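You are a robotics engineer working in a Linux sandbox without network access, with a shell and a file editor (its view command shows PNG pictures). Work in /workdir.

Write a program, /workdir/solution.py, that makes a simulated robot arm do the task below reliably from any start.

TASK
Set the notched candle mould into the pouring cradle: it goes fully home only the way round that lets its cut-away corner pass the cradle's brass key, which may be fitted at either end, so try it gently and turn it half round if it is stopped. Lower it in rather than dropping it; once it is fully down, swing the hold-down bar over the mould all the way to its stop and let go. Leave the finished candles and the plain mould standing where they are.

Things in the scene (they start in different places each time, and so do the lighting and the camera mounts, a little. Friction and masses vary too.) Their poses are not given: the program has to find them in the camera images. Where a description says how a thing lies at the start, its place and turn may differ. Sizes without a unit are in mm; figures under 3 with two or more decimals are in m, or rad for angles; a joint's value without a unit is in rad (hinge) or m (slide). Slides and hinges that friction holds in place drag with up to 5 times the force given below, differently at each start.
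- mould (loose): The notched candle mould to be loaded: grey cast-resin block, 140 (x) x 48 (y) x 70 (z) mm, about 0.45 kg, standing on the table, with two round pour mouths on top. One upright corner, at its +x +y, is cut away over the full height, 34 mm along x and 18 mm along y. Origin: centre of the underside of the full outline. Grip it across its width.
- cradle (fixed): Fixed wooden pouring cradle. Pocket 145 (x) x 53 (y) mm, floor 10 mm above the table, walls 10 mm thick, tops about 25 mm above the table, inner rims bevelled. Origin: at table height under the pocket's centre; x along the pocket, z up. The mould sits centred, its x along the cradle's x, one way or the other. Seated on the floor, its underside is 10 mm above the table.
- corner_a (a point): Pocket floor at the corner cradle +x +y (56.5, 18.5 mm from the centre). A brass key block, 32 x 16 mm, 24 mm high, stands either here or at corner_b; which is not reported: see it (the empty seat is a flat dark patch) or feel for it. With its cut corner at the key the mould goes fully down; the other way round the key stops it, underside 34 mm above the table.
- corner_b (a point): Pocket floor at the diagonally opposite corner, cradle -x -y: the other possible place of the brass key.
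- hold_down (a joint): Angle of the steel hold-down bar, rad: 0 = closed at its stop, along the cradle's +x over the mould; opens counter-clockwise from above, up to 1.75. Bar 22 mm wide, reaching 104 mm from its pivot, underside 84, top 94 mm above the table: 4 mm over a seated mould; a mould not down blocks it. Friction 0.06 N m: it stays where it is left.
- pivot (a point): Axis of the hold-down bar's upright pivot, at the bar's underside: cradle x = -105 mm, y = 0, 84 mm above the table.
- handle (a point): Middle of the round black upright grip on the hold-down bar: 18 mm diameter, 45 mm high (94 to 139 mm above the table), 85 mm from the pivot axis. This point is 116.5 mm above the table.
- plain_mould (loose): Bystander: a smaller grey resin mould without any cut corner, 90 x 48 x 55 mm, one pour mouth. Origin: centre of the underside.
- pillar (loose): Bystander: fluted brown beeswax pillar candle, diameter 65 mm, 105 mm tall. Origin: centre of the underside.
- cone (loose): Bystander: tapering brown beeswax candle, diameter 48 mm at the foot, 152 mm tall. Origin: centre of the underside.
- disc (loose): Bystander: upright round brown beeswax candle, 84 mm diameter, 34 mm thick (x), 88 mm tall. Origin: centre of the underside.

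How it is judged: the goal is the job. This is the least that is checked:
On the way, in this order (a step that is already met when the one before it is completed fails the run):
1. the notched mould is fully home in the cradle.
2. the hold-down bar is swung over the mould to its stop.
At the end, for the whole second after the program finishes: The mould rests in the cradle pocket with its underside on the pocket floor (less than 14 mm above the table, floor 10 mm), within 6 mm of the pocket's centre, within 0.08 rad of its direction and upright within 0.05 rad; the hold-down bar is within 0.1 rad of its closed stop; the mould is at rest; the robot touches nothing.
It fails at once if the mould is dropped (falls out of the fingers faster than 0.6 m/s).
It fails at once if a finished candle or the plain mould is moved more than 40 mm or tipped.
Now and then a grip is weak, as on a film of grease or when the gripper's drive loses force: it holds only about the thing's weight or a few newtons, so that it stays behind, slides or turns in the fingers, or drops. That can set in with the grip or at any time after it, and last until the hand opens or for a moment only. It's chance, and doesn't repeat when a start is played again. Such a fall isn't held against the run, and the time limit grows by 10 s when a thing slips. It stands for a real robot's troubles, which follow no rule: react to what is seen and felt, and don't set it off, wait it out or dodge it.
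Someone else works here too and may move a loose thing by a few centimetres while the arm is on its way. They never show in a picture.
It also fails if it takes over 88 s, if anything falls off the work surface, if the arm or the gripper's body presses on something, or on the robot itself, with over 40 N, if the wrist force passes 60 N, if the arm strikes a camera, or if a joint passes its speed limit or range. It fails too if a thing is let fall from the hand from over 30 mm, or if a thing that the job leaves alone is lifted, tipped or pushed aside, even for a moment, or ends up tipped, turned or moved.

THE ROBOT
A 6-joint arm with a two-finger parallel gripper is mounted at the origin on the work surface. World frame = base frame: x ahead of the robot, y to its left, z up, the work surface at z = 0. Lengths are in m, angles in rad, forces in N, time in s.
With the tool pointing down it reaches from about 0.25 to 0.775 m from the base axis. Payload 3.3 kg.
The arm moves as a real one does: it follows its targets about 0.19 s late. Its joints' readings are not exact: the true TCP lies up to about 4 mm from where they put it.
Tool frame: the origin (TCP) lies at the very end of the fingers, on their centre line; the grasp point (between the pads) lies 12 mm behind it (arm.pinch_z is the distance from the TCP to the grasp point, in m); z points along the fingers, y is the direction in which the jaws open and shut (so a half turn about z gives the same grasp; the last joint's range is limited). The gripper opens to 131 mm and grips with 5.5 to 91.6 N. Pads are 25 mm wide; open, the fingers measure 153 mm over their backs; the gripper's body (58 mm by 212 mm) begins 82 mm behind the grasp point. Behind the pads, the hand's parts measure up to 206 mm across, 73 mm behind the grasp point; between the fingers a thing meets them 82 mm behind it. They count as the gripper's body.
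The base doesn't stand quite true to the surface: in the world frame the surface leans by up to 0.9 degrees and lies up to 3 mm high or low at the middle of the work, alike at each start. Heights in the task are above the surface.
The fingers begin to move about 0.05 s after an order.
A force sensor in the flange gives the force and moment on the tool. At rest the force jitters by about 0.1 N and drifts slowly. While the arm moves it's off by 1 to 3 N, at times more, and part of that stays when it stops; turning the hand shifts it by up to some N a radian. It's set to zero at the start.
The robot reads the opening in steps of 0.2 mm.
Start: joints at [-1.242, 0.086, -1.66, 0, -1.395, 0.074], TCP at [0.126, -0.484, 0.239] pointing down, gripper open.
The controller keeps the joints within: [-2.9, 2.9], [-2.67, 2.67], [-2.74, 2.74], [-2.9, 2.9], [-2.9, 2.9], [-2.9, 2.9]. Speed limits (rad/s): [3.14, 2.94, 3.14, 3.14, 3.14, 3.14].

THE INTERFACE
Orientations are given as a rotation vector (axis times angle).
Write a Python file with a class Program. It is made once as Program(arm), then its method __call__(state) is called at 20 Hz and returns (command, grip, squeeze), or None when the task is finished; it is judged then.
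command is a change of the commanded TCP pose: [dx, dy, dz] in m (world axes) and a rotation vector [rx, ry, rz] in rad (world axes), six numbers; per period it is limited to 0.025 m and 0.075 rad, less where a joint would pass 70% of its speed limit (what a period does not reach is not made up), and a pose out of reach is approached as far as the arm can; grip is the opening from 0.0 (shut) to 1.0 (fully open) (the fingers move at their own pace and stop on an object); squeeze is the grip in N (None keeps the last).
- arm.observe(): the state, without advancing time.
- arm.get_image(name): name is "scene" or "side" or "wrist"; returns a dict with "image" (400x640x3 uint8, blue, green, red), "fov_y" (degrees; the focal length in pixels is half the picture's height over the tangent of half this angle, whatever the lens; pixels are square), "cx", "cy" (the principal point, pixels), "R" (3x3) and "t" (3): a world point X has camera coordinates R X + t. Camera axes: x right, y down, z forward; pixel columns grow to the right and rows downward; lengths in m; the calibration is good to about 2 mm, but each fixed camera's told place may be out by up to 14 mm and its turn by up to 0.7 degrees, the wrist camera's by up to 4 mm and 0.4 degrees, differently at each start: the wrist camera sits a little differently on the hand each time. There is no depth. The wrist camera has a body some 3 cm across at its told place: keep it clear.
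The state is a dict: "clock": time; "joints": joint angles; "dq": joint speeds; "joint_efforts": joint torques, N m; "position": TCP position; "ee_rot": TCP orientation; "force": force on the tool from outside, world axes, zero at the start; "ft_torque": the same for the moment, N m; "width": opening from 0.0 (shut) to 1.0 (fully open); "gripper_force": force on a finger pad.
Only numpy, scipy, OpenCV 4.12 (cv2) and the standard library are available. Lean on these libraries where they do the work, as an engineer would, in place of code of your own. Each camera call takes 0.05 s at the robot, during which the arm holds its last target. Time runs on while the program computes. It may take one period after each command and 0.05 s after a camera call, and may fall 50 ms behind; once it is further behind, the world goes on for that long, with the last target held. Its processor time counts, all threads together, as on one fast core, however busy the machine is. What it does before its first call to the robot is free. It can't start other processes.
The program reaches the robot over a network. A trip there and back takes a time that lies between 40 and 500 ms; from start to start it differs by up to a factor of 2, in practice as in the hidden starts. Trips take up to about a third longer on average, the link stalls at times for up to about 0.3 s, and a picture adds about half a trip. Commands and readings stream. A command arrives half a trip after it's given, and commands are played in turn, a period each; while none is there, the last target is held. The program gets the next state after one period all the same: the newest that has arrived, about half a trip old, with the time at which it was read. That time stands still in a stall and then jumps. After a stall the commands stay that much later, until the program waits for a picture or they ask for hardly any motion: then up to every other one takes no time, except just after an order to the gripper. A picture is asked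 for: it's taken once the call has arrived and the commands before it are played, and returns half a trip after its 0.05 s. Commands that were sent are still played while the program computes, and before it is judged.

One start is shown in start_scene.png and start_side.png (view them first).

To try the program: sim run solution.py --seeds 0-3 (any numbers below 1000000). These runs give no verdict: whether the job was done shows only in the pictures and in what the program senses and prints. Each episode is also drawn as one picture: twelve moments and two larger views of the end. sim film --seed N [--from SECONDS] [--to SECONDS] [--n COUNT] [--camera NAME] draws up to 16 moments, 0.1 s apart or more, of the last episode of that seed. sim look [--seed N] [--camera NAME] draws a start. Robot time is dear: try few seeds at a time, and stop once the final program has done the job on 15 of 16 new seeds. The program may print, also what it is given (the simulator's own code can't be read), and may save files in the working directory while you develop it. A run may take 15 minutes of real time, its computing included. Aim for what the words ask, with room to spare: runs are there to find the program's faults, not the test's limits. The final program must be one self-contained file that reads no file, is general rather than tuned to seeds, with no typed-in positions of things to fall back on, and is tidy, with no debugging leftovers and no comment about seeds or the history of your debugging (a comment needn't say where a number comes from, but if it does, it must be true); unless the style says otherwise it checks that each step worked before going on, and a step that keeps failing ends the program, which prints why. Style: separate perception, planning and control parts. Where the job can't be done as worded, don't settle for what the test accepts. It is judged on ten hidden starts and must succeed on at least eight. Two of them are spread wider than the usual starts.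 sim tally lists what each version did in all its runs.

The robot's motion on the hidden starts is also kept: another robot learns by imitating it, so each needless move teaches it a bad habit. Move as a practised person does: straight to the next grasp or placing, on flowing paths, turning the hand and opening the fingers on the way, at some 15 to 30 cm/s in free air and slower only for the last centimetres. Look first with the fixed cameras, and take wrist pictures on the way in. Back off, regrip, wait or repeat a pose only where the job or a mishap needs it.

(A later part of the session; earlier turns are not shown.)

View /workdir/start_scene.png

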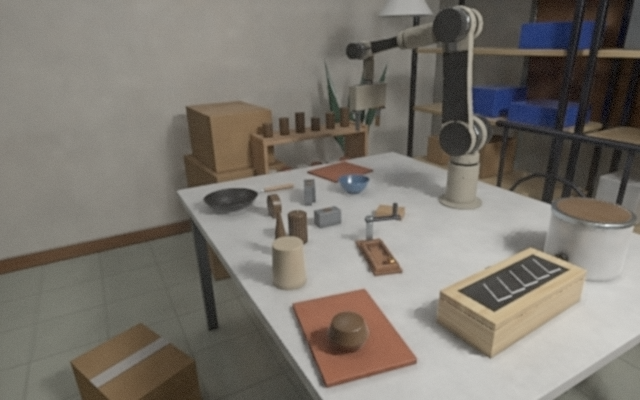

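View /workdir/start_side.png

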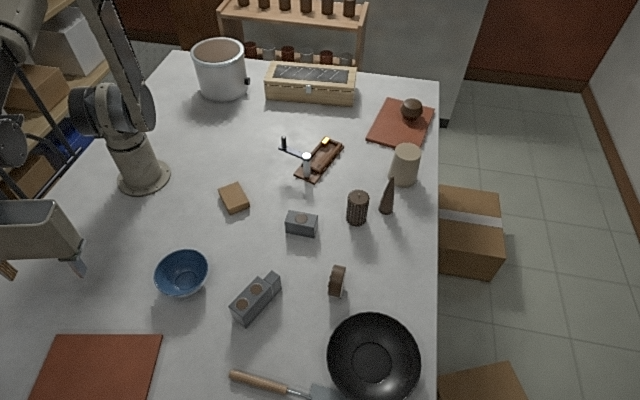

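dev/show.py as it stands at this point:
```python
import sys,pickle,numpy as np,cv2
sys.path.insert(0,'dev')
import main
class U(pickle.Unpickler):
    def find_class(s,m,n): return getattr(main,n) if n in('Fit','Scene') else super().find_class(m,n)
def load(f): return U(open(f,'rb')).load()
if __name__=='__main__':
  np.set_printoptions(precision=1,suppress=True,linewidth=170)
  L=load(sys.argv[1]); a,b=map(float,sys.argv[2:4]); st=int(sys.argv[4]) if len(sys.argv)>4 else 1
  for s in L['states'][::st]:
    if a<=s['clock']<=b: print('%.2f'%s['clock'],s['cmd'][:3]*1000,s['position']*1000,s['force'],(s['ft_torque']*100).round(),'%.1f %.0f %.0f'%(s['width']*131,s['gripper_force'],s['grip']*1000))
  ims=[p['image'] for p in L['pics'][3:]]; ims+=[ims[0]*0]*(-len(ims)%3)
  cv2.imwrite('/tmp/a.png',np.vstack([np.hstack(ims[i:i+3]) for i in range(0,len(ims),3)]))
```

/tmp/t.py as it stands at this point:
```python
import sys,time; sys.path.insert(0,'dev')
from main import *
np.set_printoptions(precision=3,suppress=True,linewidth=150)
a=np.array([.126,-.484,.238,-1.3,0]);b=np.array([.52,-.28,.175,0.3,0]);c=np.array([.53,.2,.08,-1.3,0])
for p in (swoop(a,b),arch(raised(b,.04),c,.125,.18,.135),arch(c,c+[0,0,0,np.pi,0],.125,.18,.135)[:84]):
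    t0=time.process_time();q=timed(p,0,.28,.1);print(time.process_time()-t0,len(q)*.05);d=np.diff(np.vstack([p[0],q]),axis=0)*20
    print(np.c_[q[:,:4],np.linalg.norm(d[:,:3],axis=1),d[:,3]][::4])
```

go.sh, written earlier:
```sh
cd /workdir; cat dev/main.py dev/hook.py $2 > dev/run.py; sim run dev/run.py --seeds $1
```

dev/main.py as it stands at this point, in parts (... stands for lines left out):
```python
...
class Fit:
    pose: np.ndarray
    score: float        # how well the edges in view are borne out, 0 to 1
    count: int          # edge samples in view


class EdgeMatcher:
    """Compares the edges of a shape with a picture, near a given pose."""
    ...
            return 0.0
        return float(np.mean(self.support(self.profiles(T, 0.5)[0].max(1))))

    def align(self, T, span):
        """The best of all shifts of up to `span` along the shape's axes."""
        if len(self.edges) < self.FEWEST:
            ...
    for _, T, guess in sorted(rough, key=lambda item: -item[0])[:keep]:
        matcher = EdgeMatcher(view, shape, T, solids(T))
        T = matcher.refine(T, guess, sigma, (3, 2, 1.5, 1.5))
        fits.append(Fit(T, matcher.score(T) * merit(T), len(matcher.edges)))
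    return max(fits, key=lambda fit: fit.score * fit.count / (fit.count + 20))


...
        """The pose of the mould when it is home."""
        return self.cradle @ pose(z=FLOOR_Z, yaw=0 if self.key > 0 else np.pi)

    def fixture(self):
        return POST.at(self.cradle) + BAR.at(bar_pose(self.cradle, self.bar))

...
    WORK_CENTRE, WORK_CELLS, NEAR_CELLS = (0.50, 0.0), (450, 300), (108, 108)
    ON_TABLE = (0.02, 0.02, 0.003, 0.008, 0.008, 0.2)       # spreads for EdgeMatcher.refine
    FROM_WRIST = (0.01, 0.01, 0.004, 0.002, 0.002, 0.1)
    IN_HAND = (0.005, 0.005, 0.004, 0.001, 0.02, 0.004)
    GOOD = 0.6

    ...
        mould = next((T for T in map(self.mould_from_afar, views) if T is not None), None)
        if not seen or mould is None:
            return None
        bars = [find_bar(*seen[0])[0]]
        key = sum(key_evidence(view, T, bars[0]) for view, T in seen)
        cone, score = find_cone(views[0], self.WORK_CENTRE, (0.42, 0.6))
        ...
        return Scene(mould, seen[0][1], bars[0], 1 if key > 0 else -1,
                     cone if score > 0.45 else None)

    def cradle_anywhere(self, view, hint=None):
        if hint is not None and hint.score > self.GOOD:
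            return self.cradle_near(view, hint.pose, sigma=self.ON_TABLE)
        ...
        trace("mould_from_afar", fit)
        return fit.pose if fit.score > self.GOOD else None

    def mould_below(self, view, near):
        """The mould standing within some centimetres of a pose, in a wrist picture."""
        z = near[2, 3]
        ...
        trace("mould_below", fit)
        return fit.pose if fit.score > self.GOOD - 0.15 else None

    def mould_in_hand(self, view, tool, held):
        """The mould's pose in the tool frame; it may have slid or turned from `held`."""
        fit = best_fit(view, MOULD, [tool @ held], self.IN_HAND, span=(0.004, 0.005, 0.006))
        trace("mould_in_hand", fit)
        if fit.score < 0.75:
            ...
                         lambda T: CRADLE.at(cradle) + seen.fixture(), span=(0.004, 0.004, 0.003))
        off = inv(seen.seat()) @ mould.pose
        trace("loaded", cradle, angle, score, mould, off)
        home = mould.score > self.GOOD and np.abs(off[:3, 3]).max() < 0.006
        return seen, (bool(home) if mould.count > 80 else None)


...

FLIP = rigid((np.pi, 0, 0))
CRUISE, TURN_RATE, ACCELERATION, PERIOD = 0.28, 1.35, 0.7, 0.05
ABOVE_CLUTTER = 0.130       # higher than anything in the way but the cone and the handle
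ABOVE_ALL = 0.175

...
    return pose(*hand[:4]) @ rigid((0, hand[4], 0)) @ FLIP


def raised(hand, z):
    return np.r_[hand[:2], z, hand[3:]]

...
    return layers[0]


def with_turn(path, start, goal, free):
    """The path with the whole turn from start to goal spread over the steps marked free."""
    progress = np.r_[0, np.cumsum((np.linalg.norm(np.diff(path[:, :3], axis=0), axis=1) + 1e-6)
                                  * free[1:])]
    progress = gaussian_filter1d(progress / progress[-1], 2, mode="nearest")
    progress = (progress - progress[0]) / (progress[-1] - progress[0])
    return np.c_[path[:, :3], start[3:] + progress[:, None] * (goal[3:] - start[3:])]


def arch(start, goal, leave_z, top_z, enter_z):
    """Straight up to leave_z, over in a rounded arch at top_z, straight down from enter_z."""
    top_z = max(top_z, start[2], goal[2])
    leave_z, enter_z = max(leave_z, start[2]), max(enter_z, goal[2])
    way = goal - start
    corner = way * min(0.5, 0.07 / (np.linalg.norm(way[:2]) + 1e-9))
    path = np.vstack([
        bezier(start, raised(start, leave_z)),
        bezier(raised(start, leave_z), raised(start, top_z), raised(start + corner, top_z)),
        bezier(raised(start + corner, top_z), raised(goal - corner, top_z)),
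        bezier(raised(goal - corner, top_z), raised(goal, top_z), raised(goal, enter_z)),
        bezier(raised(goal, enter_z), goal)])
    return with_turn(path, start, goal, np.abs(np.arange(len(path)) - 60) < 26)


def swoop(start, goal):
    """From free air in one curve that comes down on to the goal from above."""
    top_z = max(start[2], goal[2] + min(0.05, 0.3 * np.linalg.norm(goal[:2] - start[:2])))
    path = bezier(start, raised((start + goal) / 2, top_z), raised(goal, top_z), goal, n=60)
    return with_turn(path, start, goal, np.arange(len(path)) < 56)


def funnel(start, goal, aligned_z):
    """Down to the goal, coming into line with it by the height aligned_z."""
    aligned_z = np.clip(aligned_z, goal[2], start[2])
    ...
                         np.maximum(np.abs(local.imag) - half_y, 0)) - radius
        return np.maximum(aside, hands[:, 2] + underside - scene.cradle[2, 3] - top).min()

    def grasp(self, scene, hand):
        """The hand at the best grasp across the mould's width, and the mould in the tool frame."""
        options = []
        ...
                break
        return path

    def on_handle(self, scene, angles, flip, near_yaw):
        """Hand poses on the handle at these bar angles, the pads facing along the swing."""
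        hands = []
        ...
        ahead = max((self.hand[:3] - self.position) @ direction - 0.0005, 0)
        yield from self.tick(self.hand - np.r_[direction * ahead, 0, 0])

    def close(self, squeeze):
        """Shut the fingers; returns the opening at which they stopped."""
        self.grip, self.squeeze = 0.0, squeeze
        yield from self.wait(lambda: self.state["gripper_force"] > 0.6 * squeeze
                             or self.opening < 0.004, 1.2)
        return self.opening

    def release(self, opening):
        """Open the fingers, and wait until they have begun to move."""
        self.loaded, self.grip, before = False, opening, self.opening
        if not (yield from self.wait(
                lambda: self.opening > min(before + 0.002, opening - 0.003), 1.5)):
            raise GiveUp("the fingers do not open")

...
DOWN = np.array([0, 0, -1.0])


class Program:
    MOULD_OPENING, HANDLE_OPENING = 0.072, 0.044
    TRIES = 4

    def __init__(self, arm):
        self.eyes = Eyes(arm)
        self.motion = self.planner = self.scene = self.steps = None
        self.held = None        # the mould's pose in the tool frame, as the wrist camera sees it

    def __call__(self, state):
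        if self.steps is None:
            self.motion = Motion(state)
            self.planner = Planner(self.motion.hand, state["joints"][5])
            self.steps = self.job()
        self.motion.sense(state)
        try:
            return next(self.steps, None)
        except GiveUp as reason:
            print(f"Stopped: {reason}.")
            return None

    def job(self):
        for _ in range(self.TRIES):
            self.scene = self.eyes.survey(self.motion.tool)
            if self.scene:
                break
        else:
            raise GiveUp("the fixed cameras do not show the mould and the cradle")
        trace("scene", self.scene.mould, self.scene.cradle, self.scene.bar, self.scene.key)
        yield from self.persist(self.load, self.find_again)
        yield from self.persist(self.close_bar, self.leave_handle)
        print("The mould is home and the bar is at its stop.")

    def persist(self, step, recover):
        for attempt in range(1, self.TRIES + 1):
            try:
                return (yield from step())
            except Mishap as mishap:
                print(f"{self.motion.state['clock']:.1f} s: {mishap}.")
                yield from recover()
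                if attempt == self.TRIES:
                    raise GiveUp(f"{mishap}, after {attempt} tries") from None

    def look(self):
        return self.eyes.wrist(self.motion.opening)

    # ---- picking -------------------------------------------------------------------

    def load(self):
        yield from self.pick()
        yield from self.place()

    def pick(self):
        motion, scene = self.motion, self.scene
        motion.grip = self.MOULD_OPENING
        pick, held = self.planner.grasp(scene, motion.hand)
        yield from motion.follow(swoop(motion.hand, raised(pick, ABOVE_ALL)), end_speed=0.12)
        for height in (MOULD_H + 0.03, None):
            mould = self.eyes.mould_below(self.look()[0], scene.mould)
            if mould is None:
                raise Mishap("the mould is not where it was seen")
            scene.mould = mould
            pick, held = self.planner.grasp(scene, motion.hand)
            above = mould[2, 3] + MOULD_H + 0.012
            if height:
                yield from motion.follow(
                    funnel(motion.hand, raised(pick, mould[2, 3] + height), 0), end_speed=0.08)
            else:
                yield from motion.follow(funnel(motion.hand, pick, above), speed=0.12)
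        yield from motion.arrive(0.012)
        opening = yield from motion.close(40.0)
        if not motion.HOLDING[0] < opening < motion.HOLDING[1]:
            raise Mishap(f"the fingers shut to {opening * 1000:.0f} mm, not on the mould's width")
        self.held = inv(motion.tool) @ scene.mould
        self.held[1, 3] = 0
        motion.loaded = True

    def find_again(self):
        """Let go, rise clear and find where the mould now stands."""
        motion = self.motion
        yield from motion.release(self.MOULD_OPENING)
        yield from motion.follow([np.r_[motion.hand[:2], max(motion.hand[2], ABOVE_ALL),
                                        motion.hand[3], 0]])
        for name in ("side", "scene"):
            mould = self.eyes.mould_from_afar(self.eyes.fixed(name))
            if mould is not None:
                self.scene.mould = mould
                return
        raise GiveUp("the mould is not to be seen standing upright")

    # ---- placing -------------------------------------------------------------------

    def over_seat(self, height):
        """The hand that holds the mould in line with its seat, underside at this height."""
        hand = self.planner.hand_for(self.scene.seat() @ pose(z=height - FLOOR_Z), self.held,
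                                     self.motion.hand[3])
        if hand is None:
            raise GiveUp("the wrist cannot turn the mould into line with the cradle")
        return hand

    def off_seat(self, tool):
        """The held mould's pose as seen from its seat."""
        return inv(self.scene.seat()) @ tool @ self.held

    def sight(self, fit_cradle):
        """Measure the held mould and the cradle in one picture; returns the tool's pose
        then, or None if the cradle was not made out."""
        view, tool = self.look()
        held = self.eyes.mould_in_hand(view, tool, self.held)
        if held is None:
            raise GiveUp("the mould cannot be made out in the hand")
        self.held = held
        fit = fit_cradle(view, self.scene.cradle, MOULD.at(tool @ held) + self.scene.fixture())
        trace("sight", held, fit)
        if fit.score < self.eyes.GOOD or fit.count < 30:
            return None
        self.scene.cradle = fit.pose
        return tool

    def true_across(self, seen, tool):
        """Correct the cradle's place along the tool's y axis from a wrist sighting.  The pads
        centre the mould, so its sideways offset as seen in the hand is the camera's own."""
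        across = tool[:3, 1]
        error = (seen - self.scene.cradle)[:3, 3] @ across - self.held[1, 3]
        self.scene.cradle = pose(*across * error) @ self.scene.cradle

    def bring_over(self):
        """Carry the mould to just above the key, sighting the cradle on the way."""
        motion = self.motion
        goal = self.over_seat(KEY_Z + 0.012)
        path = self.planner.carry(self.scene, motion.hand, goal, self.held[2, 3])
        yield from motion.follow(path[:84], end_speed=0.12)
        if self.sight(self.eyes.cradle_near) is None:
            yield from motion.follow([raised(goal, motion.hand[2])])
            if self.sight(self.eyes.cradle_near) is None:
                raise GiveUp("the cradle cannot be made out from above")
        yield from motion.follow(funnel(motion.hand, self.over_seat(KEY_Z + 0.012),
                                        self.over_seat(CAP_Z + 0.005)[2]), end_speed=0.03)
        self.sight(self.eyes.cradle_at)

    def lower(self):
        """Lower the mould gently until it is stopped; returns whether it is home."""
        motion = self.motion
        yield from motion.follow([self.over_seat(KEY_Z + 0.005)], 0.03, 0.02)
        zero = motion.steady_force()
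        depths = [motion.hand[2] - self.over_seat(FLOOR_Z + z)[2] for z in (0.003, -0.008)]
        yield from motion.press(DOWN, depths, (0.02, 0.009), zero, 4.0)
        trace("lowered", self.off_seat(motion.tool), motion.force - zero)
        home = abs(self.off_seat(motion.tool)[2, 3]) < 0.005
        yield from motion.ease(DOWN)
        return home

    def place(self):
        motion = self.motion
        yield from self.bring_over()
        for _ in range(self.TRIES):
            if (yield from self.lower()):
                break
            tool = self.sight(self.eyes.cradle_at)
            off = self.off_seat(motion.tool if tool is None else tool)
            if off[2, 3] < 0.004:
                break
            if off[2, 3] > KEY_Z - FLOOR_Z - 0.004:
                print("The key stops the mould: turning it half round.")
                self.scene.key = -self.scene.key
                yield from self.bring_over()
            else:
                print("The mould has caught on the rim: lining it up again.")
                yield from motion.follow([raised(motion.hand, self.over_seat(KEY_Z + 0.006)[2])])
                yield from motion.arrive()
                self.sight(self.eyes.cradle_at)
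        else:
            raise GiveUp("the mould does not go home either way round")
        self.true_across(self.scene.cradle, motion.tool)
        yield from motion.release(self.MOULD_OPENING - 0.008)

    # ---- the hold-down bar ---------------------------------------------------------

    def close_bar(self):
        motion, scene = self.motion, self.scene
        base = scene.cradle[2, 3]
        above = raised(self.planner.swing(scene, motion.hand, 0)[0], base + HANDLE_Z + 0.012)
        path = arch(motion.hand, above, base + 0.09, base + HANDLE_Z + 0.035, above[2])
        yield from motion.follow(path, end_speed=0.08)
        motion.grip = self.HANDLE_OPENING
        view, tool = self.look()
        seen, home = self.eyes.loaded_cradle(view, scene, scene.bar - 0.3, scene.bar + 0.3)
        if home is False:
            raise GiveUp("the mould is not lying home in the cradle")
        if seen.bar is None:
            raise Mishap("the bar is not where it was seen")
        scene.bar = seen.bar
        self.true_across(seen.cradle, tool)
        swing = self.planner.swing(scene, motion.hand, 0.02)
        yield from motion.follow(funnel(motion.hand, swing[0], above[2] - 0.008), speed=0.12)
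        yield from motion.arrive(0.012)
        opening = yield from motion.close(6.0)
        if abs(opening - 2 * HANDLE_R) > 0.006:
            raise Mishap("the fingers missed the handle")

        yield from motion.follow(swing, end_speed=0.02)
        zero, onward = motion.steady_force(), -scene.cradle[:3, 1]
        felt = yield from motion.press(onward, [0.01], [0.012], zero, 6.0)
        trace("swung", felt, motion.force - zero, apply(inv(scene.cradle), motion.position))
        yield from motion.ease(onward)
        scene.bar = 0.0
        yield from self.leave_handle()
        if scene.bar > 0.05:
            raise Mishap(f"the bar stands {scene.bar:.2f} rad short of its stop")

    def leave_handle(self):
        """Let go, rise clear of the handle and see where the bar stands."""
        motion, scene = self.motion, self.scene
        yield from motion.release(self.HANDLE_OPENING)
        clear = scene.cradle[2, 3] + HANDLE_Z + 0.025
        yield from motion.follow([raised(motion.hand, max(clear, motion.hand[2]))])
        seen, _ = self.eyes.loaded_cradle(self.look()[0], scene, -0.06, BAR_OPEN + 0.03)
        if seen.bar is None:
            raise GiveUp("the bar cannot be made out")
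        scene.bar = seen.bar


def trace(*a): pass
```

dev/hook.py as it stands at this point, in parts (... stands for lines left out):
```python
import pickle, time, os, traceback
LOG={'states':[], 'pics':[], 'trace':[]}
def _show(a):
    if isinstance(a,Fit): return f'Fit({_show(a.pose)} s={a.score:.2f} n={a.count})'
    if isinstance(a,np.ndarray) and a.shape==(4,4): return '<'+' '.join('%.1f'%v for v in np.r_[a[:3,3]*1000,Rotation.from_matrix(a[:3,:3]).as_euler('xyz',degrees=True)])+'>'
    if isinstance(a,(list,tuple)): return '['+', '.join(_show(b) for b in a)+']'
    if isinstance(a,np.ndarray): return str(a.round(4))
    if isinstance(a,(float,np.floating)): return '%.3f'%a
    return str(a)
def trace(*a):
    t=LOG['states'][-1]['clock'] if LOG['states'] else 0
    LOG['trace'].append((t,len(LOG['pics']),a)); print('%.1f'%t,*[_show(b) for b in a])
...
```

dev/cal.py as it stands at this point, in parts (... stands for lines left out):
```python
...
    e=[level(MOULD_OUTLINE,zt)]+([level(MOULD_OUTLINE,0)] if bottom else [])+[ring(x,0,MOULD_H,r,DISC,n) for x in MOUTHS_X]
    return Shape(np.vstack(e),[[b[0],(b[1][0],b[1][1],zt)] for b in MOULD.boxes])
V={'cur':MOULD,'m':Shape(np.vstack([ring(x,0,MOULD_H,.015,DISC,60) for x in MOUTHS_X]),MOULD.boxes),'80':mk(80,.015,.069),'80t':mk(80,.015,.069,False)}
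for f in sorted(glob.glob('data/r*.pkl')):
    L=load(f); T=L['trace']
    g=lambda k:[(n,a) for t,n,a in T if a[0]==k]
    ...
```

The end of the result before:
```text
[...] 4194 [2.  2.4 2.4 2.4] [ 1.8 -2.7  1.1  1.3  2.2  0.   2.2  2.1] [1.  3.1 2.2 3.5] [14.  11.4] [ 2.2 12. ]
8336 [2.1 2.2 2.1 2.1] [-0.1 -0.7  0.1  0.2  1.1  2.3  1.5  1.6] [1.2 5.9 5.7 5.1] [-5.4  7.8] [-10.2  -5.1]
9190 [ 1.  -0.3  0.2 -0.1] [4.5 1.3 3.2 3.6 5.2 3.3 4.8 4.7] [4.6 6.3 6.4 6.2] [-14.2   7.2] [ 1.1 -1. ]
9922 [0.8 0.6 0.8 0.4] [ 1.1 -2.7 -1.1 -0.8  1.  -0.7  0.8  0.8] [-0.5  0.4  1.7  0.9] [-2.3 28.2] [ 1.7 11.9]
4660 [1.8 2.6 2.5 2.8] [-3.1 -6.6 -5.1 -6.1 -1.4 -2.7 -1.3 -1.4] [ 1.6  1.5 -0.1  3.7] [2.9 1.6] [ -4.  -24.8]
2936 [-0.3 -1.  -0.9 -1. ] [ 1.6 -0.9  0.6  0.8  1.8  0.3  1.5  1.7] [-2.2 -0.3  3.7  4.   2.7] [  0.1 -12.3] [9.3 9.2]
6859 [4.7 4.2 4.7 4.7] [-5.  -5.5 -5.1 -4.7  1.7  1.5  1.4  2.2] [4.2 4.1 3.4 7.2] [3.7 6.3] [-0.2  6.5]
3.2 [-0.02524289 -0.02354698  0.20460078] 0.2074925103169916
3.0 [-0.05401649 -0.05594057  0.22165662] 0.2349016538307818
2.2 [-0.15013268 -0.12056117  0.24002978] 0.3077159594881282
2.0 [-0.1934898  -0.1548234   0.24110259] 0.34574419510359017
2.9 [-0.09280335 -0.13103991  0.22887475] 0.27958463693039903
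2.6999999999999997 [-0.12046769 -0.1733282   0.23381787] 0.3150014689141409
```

```bash
cd /workdir; python3 - <<'E'
s=open('dev/main.py').read()
def rep(a,b):
    global s
    assert s.count(a)>=1,a
    s=s.replace(a,b)
def between(a,b,new):
    global s
    i=s.index(a); j=s.index(b,i); s=s[:i]+new+s[j:]
# ---------------- perception
rep("    count: int          # edge samples in view\n","    count: int          # edge samples in view\n    pinned: float       # edge samples that fix the place in the worst level direction\n")
rep("    def align(self, T, span):",'''    def pinned(self, T):
        if len(self.edges) < self.FEWEST:
            return 0.0
        strength, _, J = self.profiles(T, 0.5)
        ways = J[:, :2] / (np.linalg.norm(J[:, :2], axis=1, keepdims=True) + 1e-9)
        return np.linalg.eigvalsh(ways.T * self.support(strength.max(1)) @ ways)[0]

    def align(self, T, span):''')
rep("len(matcher.edges)))\n    return max(fits","len(matcher.edges), matcher.pinned(T)))\n    return max(fits")
between("        bars = [find_bar(*seen[0])","    def cradle_anywhere",'''        bar = find_bar(*seen[0])[0]
        key = sum(key_evidence(view, T, bar) for view, T in seen)
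        cradle = seen[0][1].copy()
        cradle[:2, 3] = np.mean([T[:2, 3] for _, T in seen], 0)
        cone, score = find_cone(views[0], self.WORK_CENTRE, (0.42, 0.6))
        trace("survey", cradles, bar, [key_evidence(view, T, bar) for view, T in seen], cone, score)
        return Scene(mould, cradle, bar, 1 if key > 0 else -1, cone if score > 0.45 else None)

''')
between("    def mould_below","    def mould_in_hand",'''    def mould_below(self, view, near, perched=False):
        """The mould within some centimetres of a pose, in a wrist picture.  After a fall it
        may be perched on something, higher than the table and aslant."""
        z = near[2, 3]
        guesses = [pose(x, y, z, yaw)
                   for x, y, yaw in self.mould_nearby(view, near[:2, 3], z + MOULD_H, 4)]
        fit = best_fit(view, MOULD, guesses, self.FROM_WRIST,
                       merit=lambda T: greyness(view, T), span=(0.004, 0.004, 0.009))
        if perched and fit.score < 0.9:
            middle = pose(z=MOULD_H)
            guesses = [pose(x, y, top, yaw) @ rigid((roll, pitch, 0)) @ inv(middle)
                       for top in MOULD_H + np.array([0.012, 0.028])
                       for x, y, yaw in self.mould_nearby(view, near[:2, 3], top, 2)
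                       for roll, pitch in product((-0.3, 0, 0.3), (-0.17, 0, 0.17))]
            aslant = best_fit(view, MOULD, [near] + guesses, self.ASLANT, keep=4,
                              merit=lambda T: greyness(view, T), span=(0.004, 0.004, 0.006))
            fit = max(fit, aslant, key=lambda fit: fit.score)
        trace("mould_below", fit)
        return fit.pose if fit.score > self.GOOD - 0.1 and fit.count > 70 else None

''')
rep("    IN_HAND = (","    ASLANT = (0.01, 0.01, 0.01, 0.1, 0.1, 0.1)\n    IN_HAND = (")
rep("""        home = mould.score > self.GOOD and np.abs(off[:3, 3]).max() < 0.006
        return seen, (bool(home) if mould.count > 80 else None)""","""        home = mould.score > self.GOOD and seen.is_home(mould.pose)
        return seen, (home if mould.count > 120 else None)""")
rep("    def fixture(self):",'''    def is_home(self, mould):
        off = inv(self.seat()) @ mould
        return bool(np.abs(off[:2, 3]).max() < 0.006 and off[2, 3] < 0.007
                    and abs(yaw_of(off)) < 0.08 and tilt_of(off) < 0.08)

    def fixture(self):''')
# ---------------- planning
between("def with_turn","def funnel",'''def with_turn(path, start, goal, free):
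    """The path with the whole turn from start to goal spread over the points marked free."""
    steps = np.linalg.norm(np.diff(path[:, :3], axis=0), axis=1) + 1e-6
    progress = gaussian_filter1d(np.r_[0, np.cumsum(steps * free[1:])], 2, mode="nearest")
    progress = (progress - progress[0]) / (progress[-1] - progress[0])
    return np.c_[path[:, :3], start[3:] + progress[:, None] * (goal[3:] - start[3:])]


def arch(start, goal, leave_z, turn_z, top_z):
    """Straight up to leave_z, then in a rounded arch at top_z down on to the goal; the hand
    turns while it is above turn_z."""
    top_z, leave_z = max(top_z, start[2], goal[2]), max(leave_z, start[2])
    way = goal - start
    corner = way * min(0.5, 0.07 / (np.linalg.norm(way[:2]) + 1e-9))
    path = np.vstack([
        bezier(start, raised(start, leave_z)),
        bezier(raised(start, leave_z), raised(start, top_z), raised(start + corner, top_z)),
        bezier(raised(start + corner, top_z), raised(goal - corner, top_z)),
        bezier(raised(goal - corner, top_z), raised(goal, top_z), goal)])
    free = path[:, 2] >= turn_z
    free[-10:] = False
    return with_turn(path, start, goal, free)


def swoop(start, goal):
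    """From free air in one curve that comes down on to the goal from above."""
    top_z = max(start[2], goal[2] + min(0.05, 0.3 * np.linalg.norm(goal[:2] - start[:2])))
    path = bezier(start, raised((start + goal) / 2, top_z), raised(goal, top_z), goal, n=60)
    return with_turn(path, start, goal, np.arange(len(path)) < len(path) - 4)


''')
rep("ABOVE_CLUTTER = 0.130       # higher than anything in the way but the cone and the handle","ABOVE_CLUTTER = 0.125       # higher than anything in the way but the cone and the handle")
between("    def grasp(self, scene, hand):","    def on_handle",'''    def grasp(self, scene, hand, first_seen):
        """The hand at the best grasp across the mould's width.  The tall things are known from
        the fixed cameras, so the grasp must also be clear where these showed the mould."""
        options = []
        for flip, shift, depth in product((0, np.pi), np.arange(-0.04, 0.021, 0.01), (0.032, 0.02)):
            spot = (BALANCE_X + shift, 0, MOULD_H - depth)
            if spot[0] * np.cos(flip) < -0.02:      # the wrist camera must see past the mould
                continue
            pick = self.wound(np.r_[apply(scene.mould, spot), yaw_of(scene.mould) + flip, 0], hand[3])
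            if pick is None:
                continue
            place = self.hand_for(scene.seat(), inv(pose(*spot, flip) @ FLIP), pick[3])
            if place is None:
                continue
            doubt = np.r_[(first_seen - scene.mould)[:2, 3], 0, 0, 0]
            gap = self.clearance(scene, [pick, pick + doubt, place], BODY_X, BODY_Y, CARRIER_Z)
            turning = abs(pick[3] - hand[3]) + 1.5 * abs(place[3] - pick[3])
            cost = 1500 * max(self.MARGIN - gap, 0) + 100 * abs(shift) - 150 * depth + turning
            options.append((cost, self.clearance(scene, pick, BODY_X, BODY_Y, CARRIER_Z), pick))
        if not options:
            raise GiveUp("the wrist cannot turn far enough for any grasp")
        _, gap, pick = min(options, key=lambda option: option[0])
        if gap < 0:
            raise GiveUp("no grasp keeps the hand clear of the things beside the mould")
        return pick

    def carry(self, scene, start, goal, hang):
        """An arch for the mould, which reaches `hang` below the TCP: a low one if it is clear."""
        base = scene.cradle[2, 3] + hang
        for top in (ABOVE_CLUTTER + 0.025, ABOVE_ALL + 0.005):
            path = arch(start, goal, base + 0.085, base + top - 0.02, base + top)
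            aloft = path[np.linalg.norm(path[:, :2] - start[:2], axis=1) > 0.005]
            if not len(aloft) or self.clearance(
                    scene, aloft, MOULD_X + 0.02, MOULD_Y, -hang) > self.MARGIN:
                break
        return path

    @staticmethod
    def until_in_view(path):
        """The path cut a little short if the wrist camera leads, as it then sees the far end of
        the cradle only before the mould is over it."""
        goal = path[-1]
        left = goal[:2] - path[:, :2]
        ahead = left @ [np.cos(goal[3]), np.sin(goal[3])]
        early = np.flatnonzero((ahead > 0.015) & (np.linalg.norm(left, axis=1) < 0.04))
        return path[:early[-1] + 1] if len(early) else path

''')
# ---------------- control
between("    def close(self, squeeze):","    def release(",'''    def close(self, squeeze):
        """Shut the fingers; returns the opening at which they stopped."""
        self.grip, self.squeeze = 0.0, squeeze
        yield from self.wait(lambda: self.state["gripper_force"] > min(0.6 * squeeze, 4.0)
                             or self.opening < 0.004, 1.2)
        return self.opening

    def firm(self):
        """Whether the pads come up to the squeeze that was ordered."""
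        return (yield from self.wait(lambda: self.state["gripper_force"] > 0.6 * self.squeeze, 0.2))

''')
# ---------------- job
between("class Program:","def trace(*a)",'''class Program:
    MOULD_OPENING, HANDLE_OPENING = 0.072, 0.044
    MOULD_SQUEEZE, HANDLE_SQUEEZE = 40.0, 6.0
    TRIES = 5

    def __init__(self, arm):
        self.eyes = Eyes(arm)
        self.motion = self.planner = self.scene = self.steps = None
        self.held = None        # the mould's pose in the tool frame, as the wrist camera sees it
        self.home = False       # whether the mould is in its seat
        self.fell = False       # whether it may have landed on something

    def __call__(self, state):
        if self.steps is None:
            self.motion = Motion(state)
            self.planner = Planner(self.motion.hand, state["joints"][5])
            self.steps = self.job()
        self.motion.sense(state)
        try:
            return next(self.steps, None)
        except GiveUp as reason:
            print(f"Stopped: {reason}.")
            return None

    def job(self):
        for _ in range(self.TRIES):
            self.scene = self.eyes.survey(self.motion.tool)
            if self.scene:
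                break
        else:
            raise GiveUp("the fixed cameras do not show the mould and the cradle")
        trace("scene", self.scene.mould, self.scene.cradle, self.scene.bar, self.scene.key)
        for _ in range(self.TRIES):
            try:
                if not self.home:
                    yield from self.pick()
                    yield from self.place()
                yield from self.close_bar()
                print("The mould is home and the bar is at its stop.")
                return
            except Mishap as mishap:
                reason = str(mishap)
            print(f"Mishap: {reason}.")
            yield from self.leave_handle() if self.home else self.find_again()
        raise GiveUp(f"{reason}, after {self.TRIES} tries")

    def look(self):
        return self.eyes.wrist(self.motion.opening)

    # ---- picking -------------------------------------------------------------------

    def pick(self):
        """Come down on the mould, looking twice on the way in case it is moved, and grip it."""
        motion, scene, first_seen = self.motion, self.scene, self.scene.mould

        def aim():
            mould = self.eyes.mould_below(self.look()[0], scene.mould, self.fell)
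            if mould is None:
                raise Mishap("the mould is not where it was seen")
            scene.mould = mould
            return self.planner.grasp(scene, motion.hand, first_seen), mould[2, 3] + MOULD_H

        motion.grip = self.MOULD_OPENING
        grasp = self.planner.grasp(scene, motion.hand, first_seen)
        yield from motion.follow(swoop(motion.hand, raised(grasp, ABOVE_ALL)), end_speed=0.12)
        grasp, top = aim()
        yield from motion.follow(funnel(motion.hand, raised(grasp, top + 0.03), 0), 0.18, 0.08)
        grasp, top = aim()
        yield from motion.follow(funnel(motion.hand, grasp, top + 0.012), 0.12)
        yield from motion.arrive(0.012)
        for _ in range(self.TRIES):
            opening = yield from motion.close(self.MOULD_SQUEEZE)
            if not motion.HOLDING[0] < opening < motion.HOLDING[1]:
                raise Mishap("the fingers did not shut on the mould's width")
            if (yield from motion.firm()):
                break
            print("The grip is weak: gripping again.")
            yield from motion.release(self.MOULD_OPENING - 0.012)
        else:
            raise GiveUp("the gripper does not squeeze")
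        self.held = between_pads(inv(motion.tool) @ scene.mould)
        motion.loaded = True

    def find_again(self):
        """Let go, rise clear and find where the mould now is."""
        motion, scene = self.motion, self.scene
        self.fell = True
        yield from motion.release(self.MOULD_OPENING)
        yield from motion.follow([np.r_[motion.hand[:2], max(motion.hand[2], ABOVE_ALL),
                                        motion.hand[3], 0]])
        yield from motion.arrive(0.01)
        mould = self.eyes.mould_below(self.look()[0], pose(*motion.position[:2]), perched=True)
        for name in ("side", "scene"):
            if mould is None:
                mould = self.eyes.mould_from_afar(self.eyes.fixed(name))
        if mould is None:
            raise GiveUp("the mould is not to be seen standing on its foot")
        scene.mould, self.home = mould, scene.is_home(mould)

    # ---- placing -------------------------------------------------------------------

    def holding(self, mould):
        """The hand that holds the mould at the given pose."""
        hand = self.planner.hand_for(mould, self.held, self.motion.hand[3])
        if hand is None:
            raise GiveUp("the wrist cannot turn the mould far enough")
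        return hand

    def over_seat(self, height):
        """The hand that holds the mould in line with its seat, underside at this height."""
        return self.holding(self.scene.seat() @ pose(z=height - FLOOR_Z))

    def sight(self, fit_cradle):
        """Measure the held mould and the cradle in one picture, so that the camera's errors
        cancel; returns whether the cradle was made out.  A mould that has slid badly in the
        fingers is put back."""
        view, tool = self.look()
        held = self.eyes.mould_in_hand(view, tool, self.held)
        if held is None:
            yield from self.motion.wait(lambda: False, 0.3)     # ends early if it has fallen
        else:
            self.held = held
        if held is None or tilt_of(FLIP @ held) > 0.35:
            yield from self.put_back()
            raise Mishap("the mould has turned in the fingers")
        fit = fit_cradle(view, self.scene.cradle, MOULD.at(tool @ held) + self.scene.fixture())
        trace("sight", held, fit)
        seen = fit.score > self.eyes.GOOD and fit.pinned > 5
        if seen:
            self.scene.cradle = fit.pose
        return seen

    def put_back(self):
        """Stand the mould where it was picked up."""
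        motion, spot = self.motion, self.scene.mould
        above = self.holding(pose(z=ABOVE_CLUTTER) @ spot)
        yield from motion.follow(self.planner.carry(self.scene, motion.hand, above, self.held[2, 3]))
        yield from motion.follow([self.holding(pose(z=0.04) @ spot)])
        yield from motion.arrive()
        yield from motion.press(DOWN, [0.05], [0.02], motion.steady_force(), 6.0)
        yield from motion.ease(DOWN)

    def bring_over(self):
        """Carry the mould to just above the key, sighting the cradle on the way."""
        motion, planner = self.motion, self.planner
        above = self.over_seat(ABOVE_CLUTTER)
        path = planner.carry(self.scene, motion.hand, above, self.held[2, 3])
        yield from motion.follow(planner.until_in_view(path), end_speed=0.1)
        offsets = [-0.045, 0.03]
        while not (yield from self.sight(self.eyes.cradle_near)):
            if not offsets:
                raise GiveUp("the cradle cannot be made out from above")
            along = np.array([np.cos(above[3]), np.sin(above[3]), 0, 0, 0])
            yield from motion.follow([self.over_seat(ABOVE_ALL) + offsets.pop(0) * along])
        goal = self.over_seat(KEY_Z + 0.012)
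        over_post = (goal - motion.hand)[:3] @ self.scene.cradle[:3, 0] > 0.01
        aligned = self.over_seat(CAP_Z + 0.004 if over_post else 0.075)[2]
        yield from motion.follow(funnel(motion.hand, goal, aligned), 0.2, 0.03)
        yield from self.sight(self.eyes.cradle_at)

    def lower(self):
        """Lower the mould gently; returns its underside's height when it is stopped."""
        motion = self.motion
        yield from motion.follow([self.over_seat(KEY_Z + 0.005)], 0.03, 0.02)
        zero = motion.steady_force()
        depths = [motion.hand[2] - self.over_seat(FLOOR_Z + z)[2] for z in (0.004, -0.008)]
        felt = yield from motion.press(DOWN, depths, (0.02, 0.01), zero, 4.0)
        trace("lowered", inv(self.scene.seat()) @ motion.tool @ self.held, motion.force - zero)
        yield from motion.ease(DOWN)
        if not (felt and self.scene.is_home(motion.tool @ self.held)):
            yield from self.sight(self.eyes.cradle_at)
        return (inv(self.scene.cradle) @ motion.tool @ self.held)[2, 3]

    def place(self):
        motion, scene = self.motion, self.scene
        yield from self.bring_over()
        for attempt in range(self.TRIES):
            height = yield from self.lower()
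            if height < FLOOR_Z + 0.007:
                break
            if height > KEY_Z - 0.004 or attempt % 2:
                print("The key stops the mould: turning it half round.")
                scene.key = -scene.key
                yield from self.bring_over()
            else:
                print("The mould has caught on the rim: lining it up again.")
                yield from motion.follow([raised(motion.hand, self.over_seat(KEY_Z + 0.008)[2])])
                yield from motion.arrive()
                yield from self.sight(self.eyes.cradle_at)
        else:
            yield from self.put_back()
            yield from motion.release(self.MOULD_OPENING)
            raise GiveUp("the mould does not go home either way round")
        self.true_across(scene.cradle, motion.tool)
        self.home = True
        yield from motion.release(self.MOULD_OPENING - 0.008)

    def true_across(self, seen, tool):
        """Correct the cradle's place along the tool's y axis from a wrist sighting.  The pads
        centre the mould, so its sideways offset as seen in the hand is the camera's own."""
        across = tool[:3, 1]
        error = (seen - self.scene.cradle)[:3, 3] @ across - self.held[1, 3]
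        self.scene.cradle = pose(*across * error) @ self.scene.cradle

    # ---- the hold-down bar ---------------------------------------------------------

    def close_bar(self):
        """Take the handle, checking the mould on the way, and swing the bar to its stop."""
        motion, scene = self.motion, self.scene
        clear = scene.cradle[2, 3] + HANDLE_Z + 0.012
        above = raised(self.planner.swing(scene, motion.hand, 0)[0], clear)
        path = arch(motion.hand, above, clear - 0.06, clear - 0.04, clear + 0.025)
        yield from motion.follow(path, end_speed=0.08)
        motion.grip = self.HANDLE_OPENING
        view, tool = self.look()
        seen, home = self.eyes.loaded_cradle(view, scene, scene.bar - 0.3, scene.bar + 0.3)
        if home is False:
            self.home = False
            raise Mishap("the mould is not lying home in the cradle")
        if seen.bar is None:
            raise Mishap("the bar is not where it was seen")
        scene.bar = seen.bar
        self.true_across(seen.cradle, tool)

        swing = self.planner.swing(scene, motion.hand, 0.02)
        yield from motion.follow(funnel(motion.hand, swing[0], clear - 0.008), 0.12)
        yield from motion.arrive(0.012)
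        opening = yield from motion.close(self.HANDLE_SQUEEZE)
        if abs(opening - 2 * HANDLE_R) > 0.006:
            raise Mishap("the fingers missed the handle")
        yield from motion.follow(swing, end_speed=0.02)
        zero, onward = motion.steady_force(), -scene.cradle[:3, 1]
        felt = yield from motion.press(onward, [0.01], [0.012], zero, 6.0)
        trace("swung", felt, motion.force - zero, apply(inv(scene.cradle), motion.position))
        yield from motion.ease(onward)
        scene.bar = 0.0
        yield from self.leave_handle()
        if scene.bar > 0.05:
            raise Mishap(f"the bar stands {scene.bar:.2f} rad short of its stop")

    def leave_handle(self):
        """Let go, rise clear of the handle and see where the bar stands."""
        motion, scene = self.motion, self.scene
        yield from motion.release(self.HANDLE_OPENING)
        clear = scene.cradle[2, 3] + HANDLE_Z + 0.025
        yield from motion.follow([raised(motion.hand, max(clear, motion.hand[2]))])
        seen, _ = self.eyes.loaded_cradle(self.look()[0], scene, -0.06, BAR_OPEN + 0.03)
        if seen.bar is None:
            raise GiveUp("the bar cannot be made out")
        scene.bar = seen.bar


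''')
rep("def raised(hand, z):",'''def between_pads(held):
    """A mould's pose in the tool frame once the pads have centred and squared it."""
    side = np.sign(held[0, 0])
    squared = rigid((0, np.arctan2(-side * held[2, 0], side * held[0, 0]), 0),
                    (held[0, 3], 0, held[2, 3]))
    return squared @ FLIP @ pose(yaw=0 if side > 0 else np.pi)


def raised(hand, z):''')
open('dev/main.py','w').write(s)
E
sed -i 's/n={a.count})/n={a.count} p={a.pinned:.0f})/' dev/hook.py
cat > /tmp/t.py <<'E'
import sys,glob; sys.path.insert(0,'dev')
from show import *
from main import *
for f in (0,np.pi):
    h=rigid((0,.2,0),(.01,0,.04))@FLIP@pose(yaw=f); print(np.abs(between_pads(h)-h).max(), tilt_of(FLIP@h))
for f in sorted(glob.glob('data/r*.pkl')):
    L=load(f); o=[]
    for t,n,a in L['trace']:
        if a[0]=='mould_in_hand': M=a[1].pose
        if a[0]=='sight':
            v=View(L['pics'][n-1]); v.solids=hand_shape(.048).at(M@inv(a[1])); o.append(round(EdgeMatcher(v,CRADLE,a[2].pose,MOULD.at(M)+POST.at(a[2].pose)+BAR.at(bar_pose(a[2].pose,1.55))).pinned(a[2].pose)))
    print(o)
E
python3 /tmp/t.py
cat > dev/wrongkey.py <<'E'
_ke=key_evidence
def key_evidence(*a): return -_ke(*a)
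E
cat > dev/behind.py <<'E'
# the first grip does not hold: the fingers stay just off the mould while the readings say they grip
_Q=Program
class Program(_Q):
    phase=0
    def __call__(s,st):
        m=s.motion
        if s.phase==0 and m and m.loaded: s.phase=1; s.z=st['position'][2]
        if s.phase==1 and st['position'][2]>s.z+.034: s.phase=2
        c=super().__call__(st)
        if c and s.phase==1: c=(c[0],.051/.131,c[2])
        return c
E
F='mould_in_hand Fit\|mould_from_afar\|survey\|drawn'; bash dev/go.sh 16 dev/wrongkey.py | grep -v "$F";  bash dev/go.sh 17 dev/behind.py | grep -v "$F"
```

```text
0.0 0.19999999999999946
0.0 0.19999999999999946
[39, 30]
[33, 28]
[17, 10]
[13, 10]
[34, 28]
[27, 28]
[10, 33]
[3, 17, 26]
[32, 22]
seed 16: ran (24.71 s, 0.23 s of it while the program computed)
  peaks (forces smoothed over 0.04 s; joint_speed as a share of its limit): {'wrist_N': 15.24, 'joint_speed': 0.44}; upsets: ['mould was moved 20 mm at 2.9 s']
  printed:
    0.0 scene <599.3 -99.1 -1.2 0.3 -0.1 -91.9> <596.8 222.0 -1.0 0.2 0.1 83.3> 1.625 1
    3.3 mould_below Fit(<613.9 -88.4 0.1 -0.0 0.0 -92.6> s=0.91 n=192 p=48)
    4.0 mould_below Fit(<613.3 -89.5 3.4 0.0 0.0 -92.8> s=0.91 n=132 p=41)
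    8.2 sight <6.6 -0.8 35.9 180.0 -0.0 0.1> Fit(<585.3 212.2 4.0 0.2 0.0 82.9> s=0.92 n=94 p=33)
    9.1 sight <6.8 -0.8 35.7 180.0 0.0 0.2> Fit(<586.1 211.8 5.4 0.2 0.0 82.7> s=0.95 n=74 p=21)
    10.0 lowered <0.5 0.1 26.0 -0.2 -0.1 0.0> [-0.894   1.0348  9.1354]
    10.1 sight <6.3 -0.8 35.8 180.0 -0.5 0.3> Fit(<586.3 211.8 6.0 0.2 0.0 82.7> s=0.97 n=72 p=22)
    The key stops the mould: turning it half round.
    13.3 sight <6.1 -0.7 36.1 180.0 -0.6 0.3> Fit(<587.0 215.6 5.3 0.2 0.0 82.6> s=0.93 n=68 p=10)
    14.0 sight <6.6 -0.6 35.1 180.0 -0.5 0.2> Fit(<587.9 215.3 6.0 0.2 -0.0 82.5> s=0.97 n=83 p=10)
    16.5 lowered <0.2 0.3 2.5 0.2 -0.0 -0.0> [-1.5639  1.2269 12.3201]
    18.6 loaded <584.7 213.7 5.5 0.1 0.0 82.8> 1.560 0.948 Fit(<585.3 214.8 13.6 -0.1 -0.0 -97.3> s=0.98 n=176 p=62) <-1.1 0.4 -1.9 0.0 -0.0 -0.0>
    22.3 swung True [-5.598   4.3774  0.4492] [-0.0179  0.0002  0.1096]
    23.2 loaded <587.6 215.6 5.4 0.2 -0.0 82.6> 0.005 0.918 Fit(<587.8 217.4 13.1 -0.2 0.0 -97.1> s=0.95 n=46 p=8) <-1.8 -0.1 -2.3 -0.0 -0.0 0.3>
    The mould is home and the bar is at its stop.
    /workdir/data/r4404019149.pkl
1 run
seed 17: ran (22.91 s, 0.23 s of it while the program computed)
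  peaks (forces smoothed over 0.04 s; joint_speed as a share of its limit): {'wrist_N': 17.61, 'joint_speed': 0.5}
  printed:
    0.0 scene <538.1 -100.2 -0.3 -0.0 0.1 -165.3> <586.5 212.0 -1.2 -0.1 -0.0 84.4> 1.695 1
    3.2 mould_below Fit(<546.6 -96.2 4.3 -0.1 -0.0 -165.9> s=0.93 n=207 p=62)
    3.9 mould_below Fit(<546.6 -96.2 5.1 -0.0 0.0 -165.9> s=0.98 n=159 p=63)
    Mishap: the mould slipped out of the fingers.
    6.4 mould_below Fit(<545.6 -96.4 2.5 -0.0 -0.0 -166.3> s=0.94 n=147 p=55)
    7.1 mould_below Fit(<546.0 -96.0 3.7 -0.0 -0.0 -166.1> s=0.96 n=180 p=65)
    7.8 mould_below Fit(<546.6 -95.8 5.1 -0.0 0.0 -165.9> s=0.98 n=159 p=63)
    11.5 sight <-4.7 -1.0 40.2 180.0 -0.4 -179.9> Fit(<585.6 215.5 3.5 -0.1 -0.0 83.8> s=0.96 n=86 p=16)
    12.2 sight <-4.1 -1.0 39.8 180.0 -0.7 -179.8> Fit(<586.5 215.5 6.0 -0.0 -0.0 83.5> s=0.98 n=82 p=27)
    14.7 lowered <-0.2 -0.1 0.2 0.0 0.0 -0.0> [-0.3692  2.1455  6.3889]
    16.9 loaded <589.2 217.5 5.5 -0.1 -0.1 83.5> 1.650 0.963 Fit(<589.4 218.3 13.4 -0.1 -0.1 83.6> s=0.97 n=190 p=62) <0.9 -0.1 -2.1 0.0 -0.0 0.1>
    20.5 swung True [-5.9698  4.2456  3.2391] [-0.0182 -0.0007  0.1099]
    21.4 loaded <586.3 215.6 5.2 -0.0 -0.1 83.4> 0.000 0.943 Fit(<586.3 215.6 15.2 -0.0 -0.1 83.5> s=0.96 n=84 p=18) <-0.0 -0.0 -0.0 -0.0 0.0 0.1>
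    The mould is home and the bar is at its stop.
    /workdir/data/r4417471010.pkl
1 run
```

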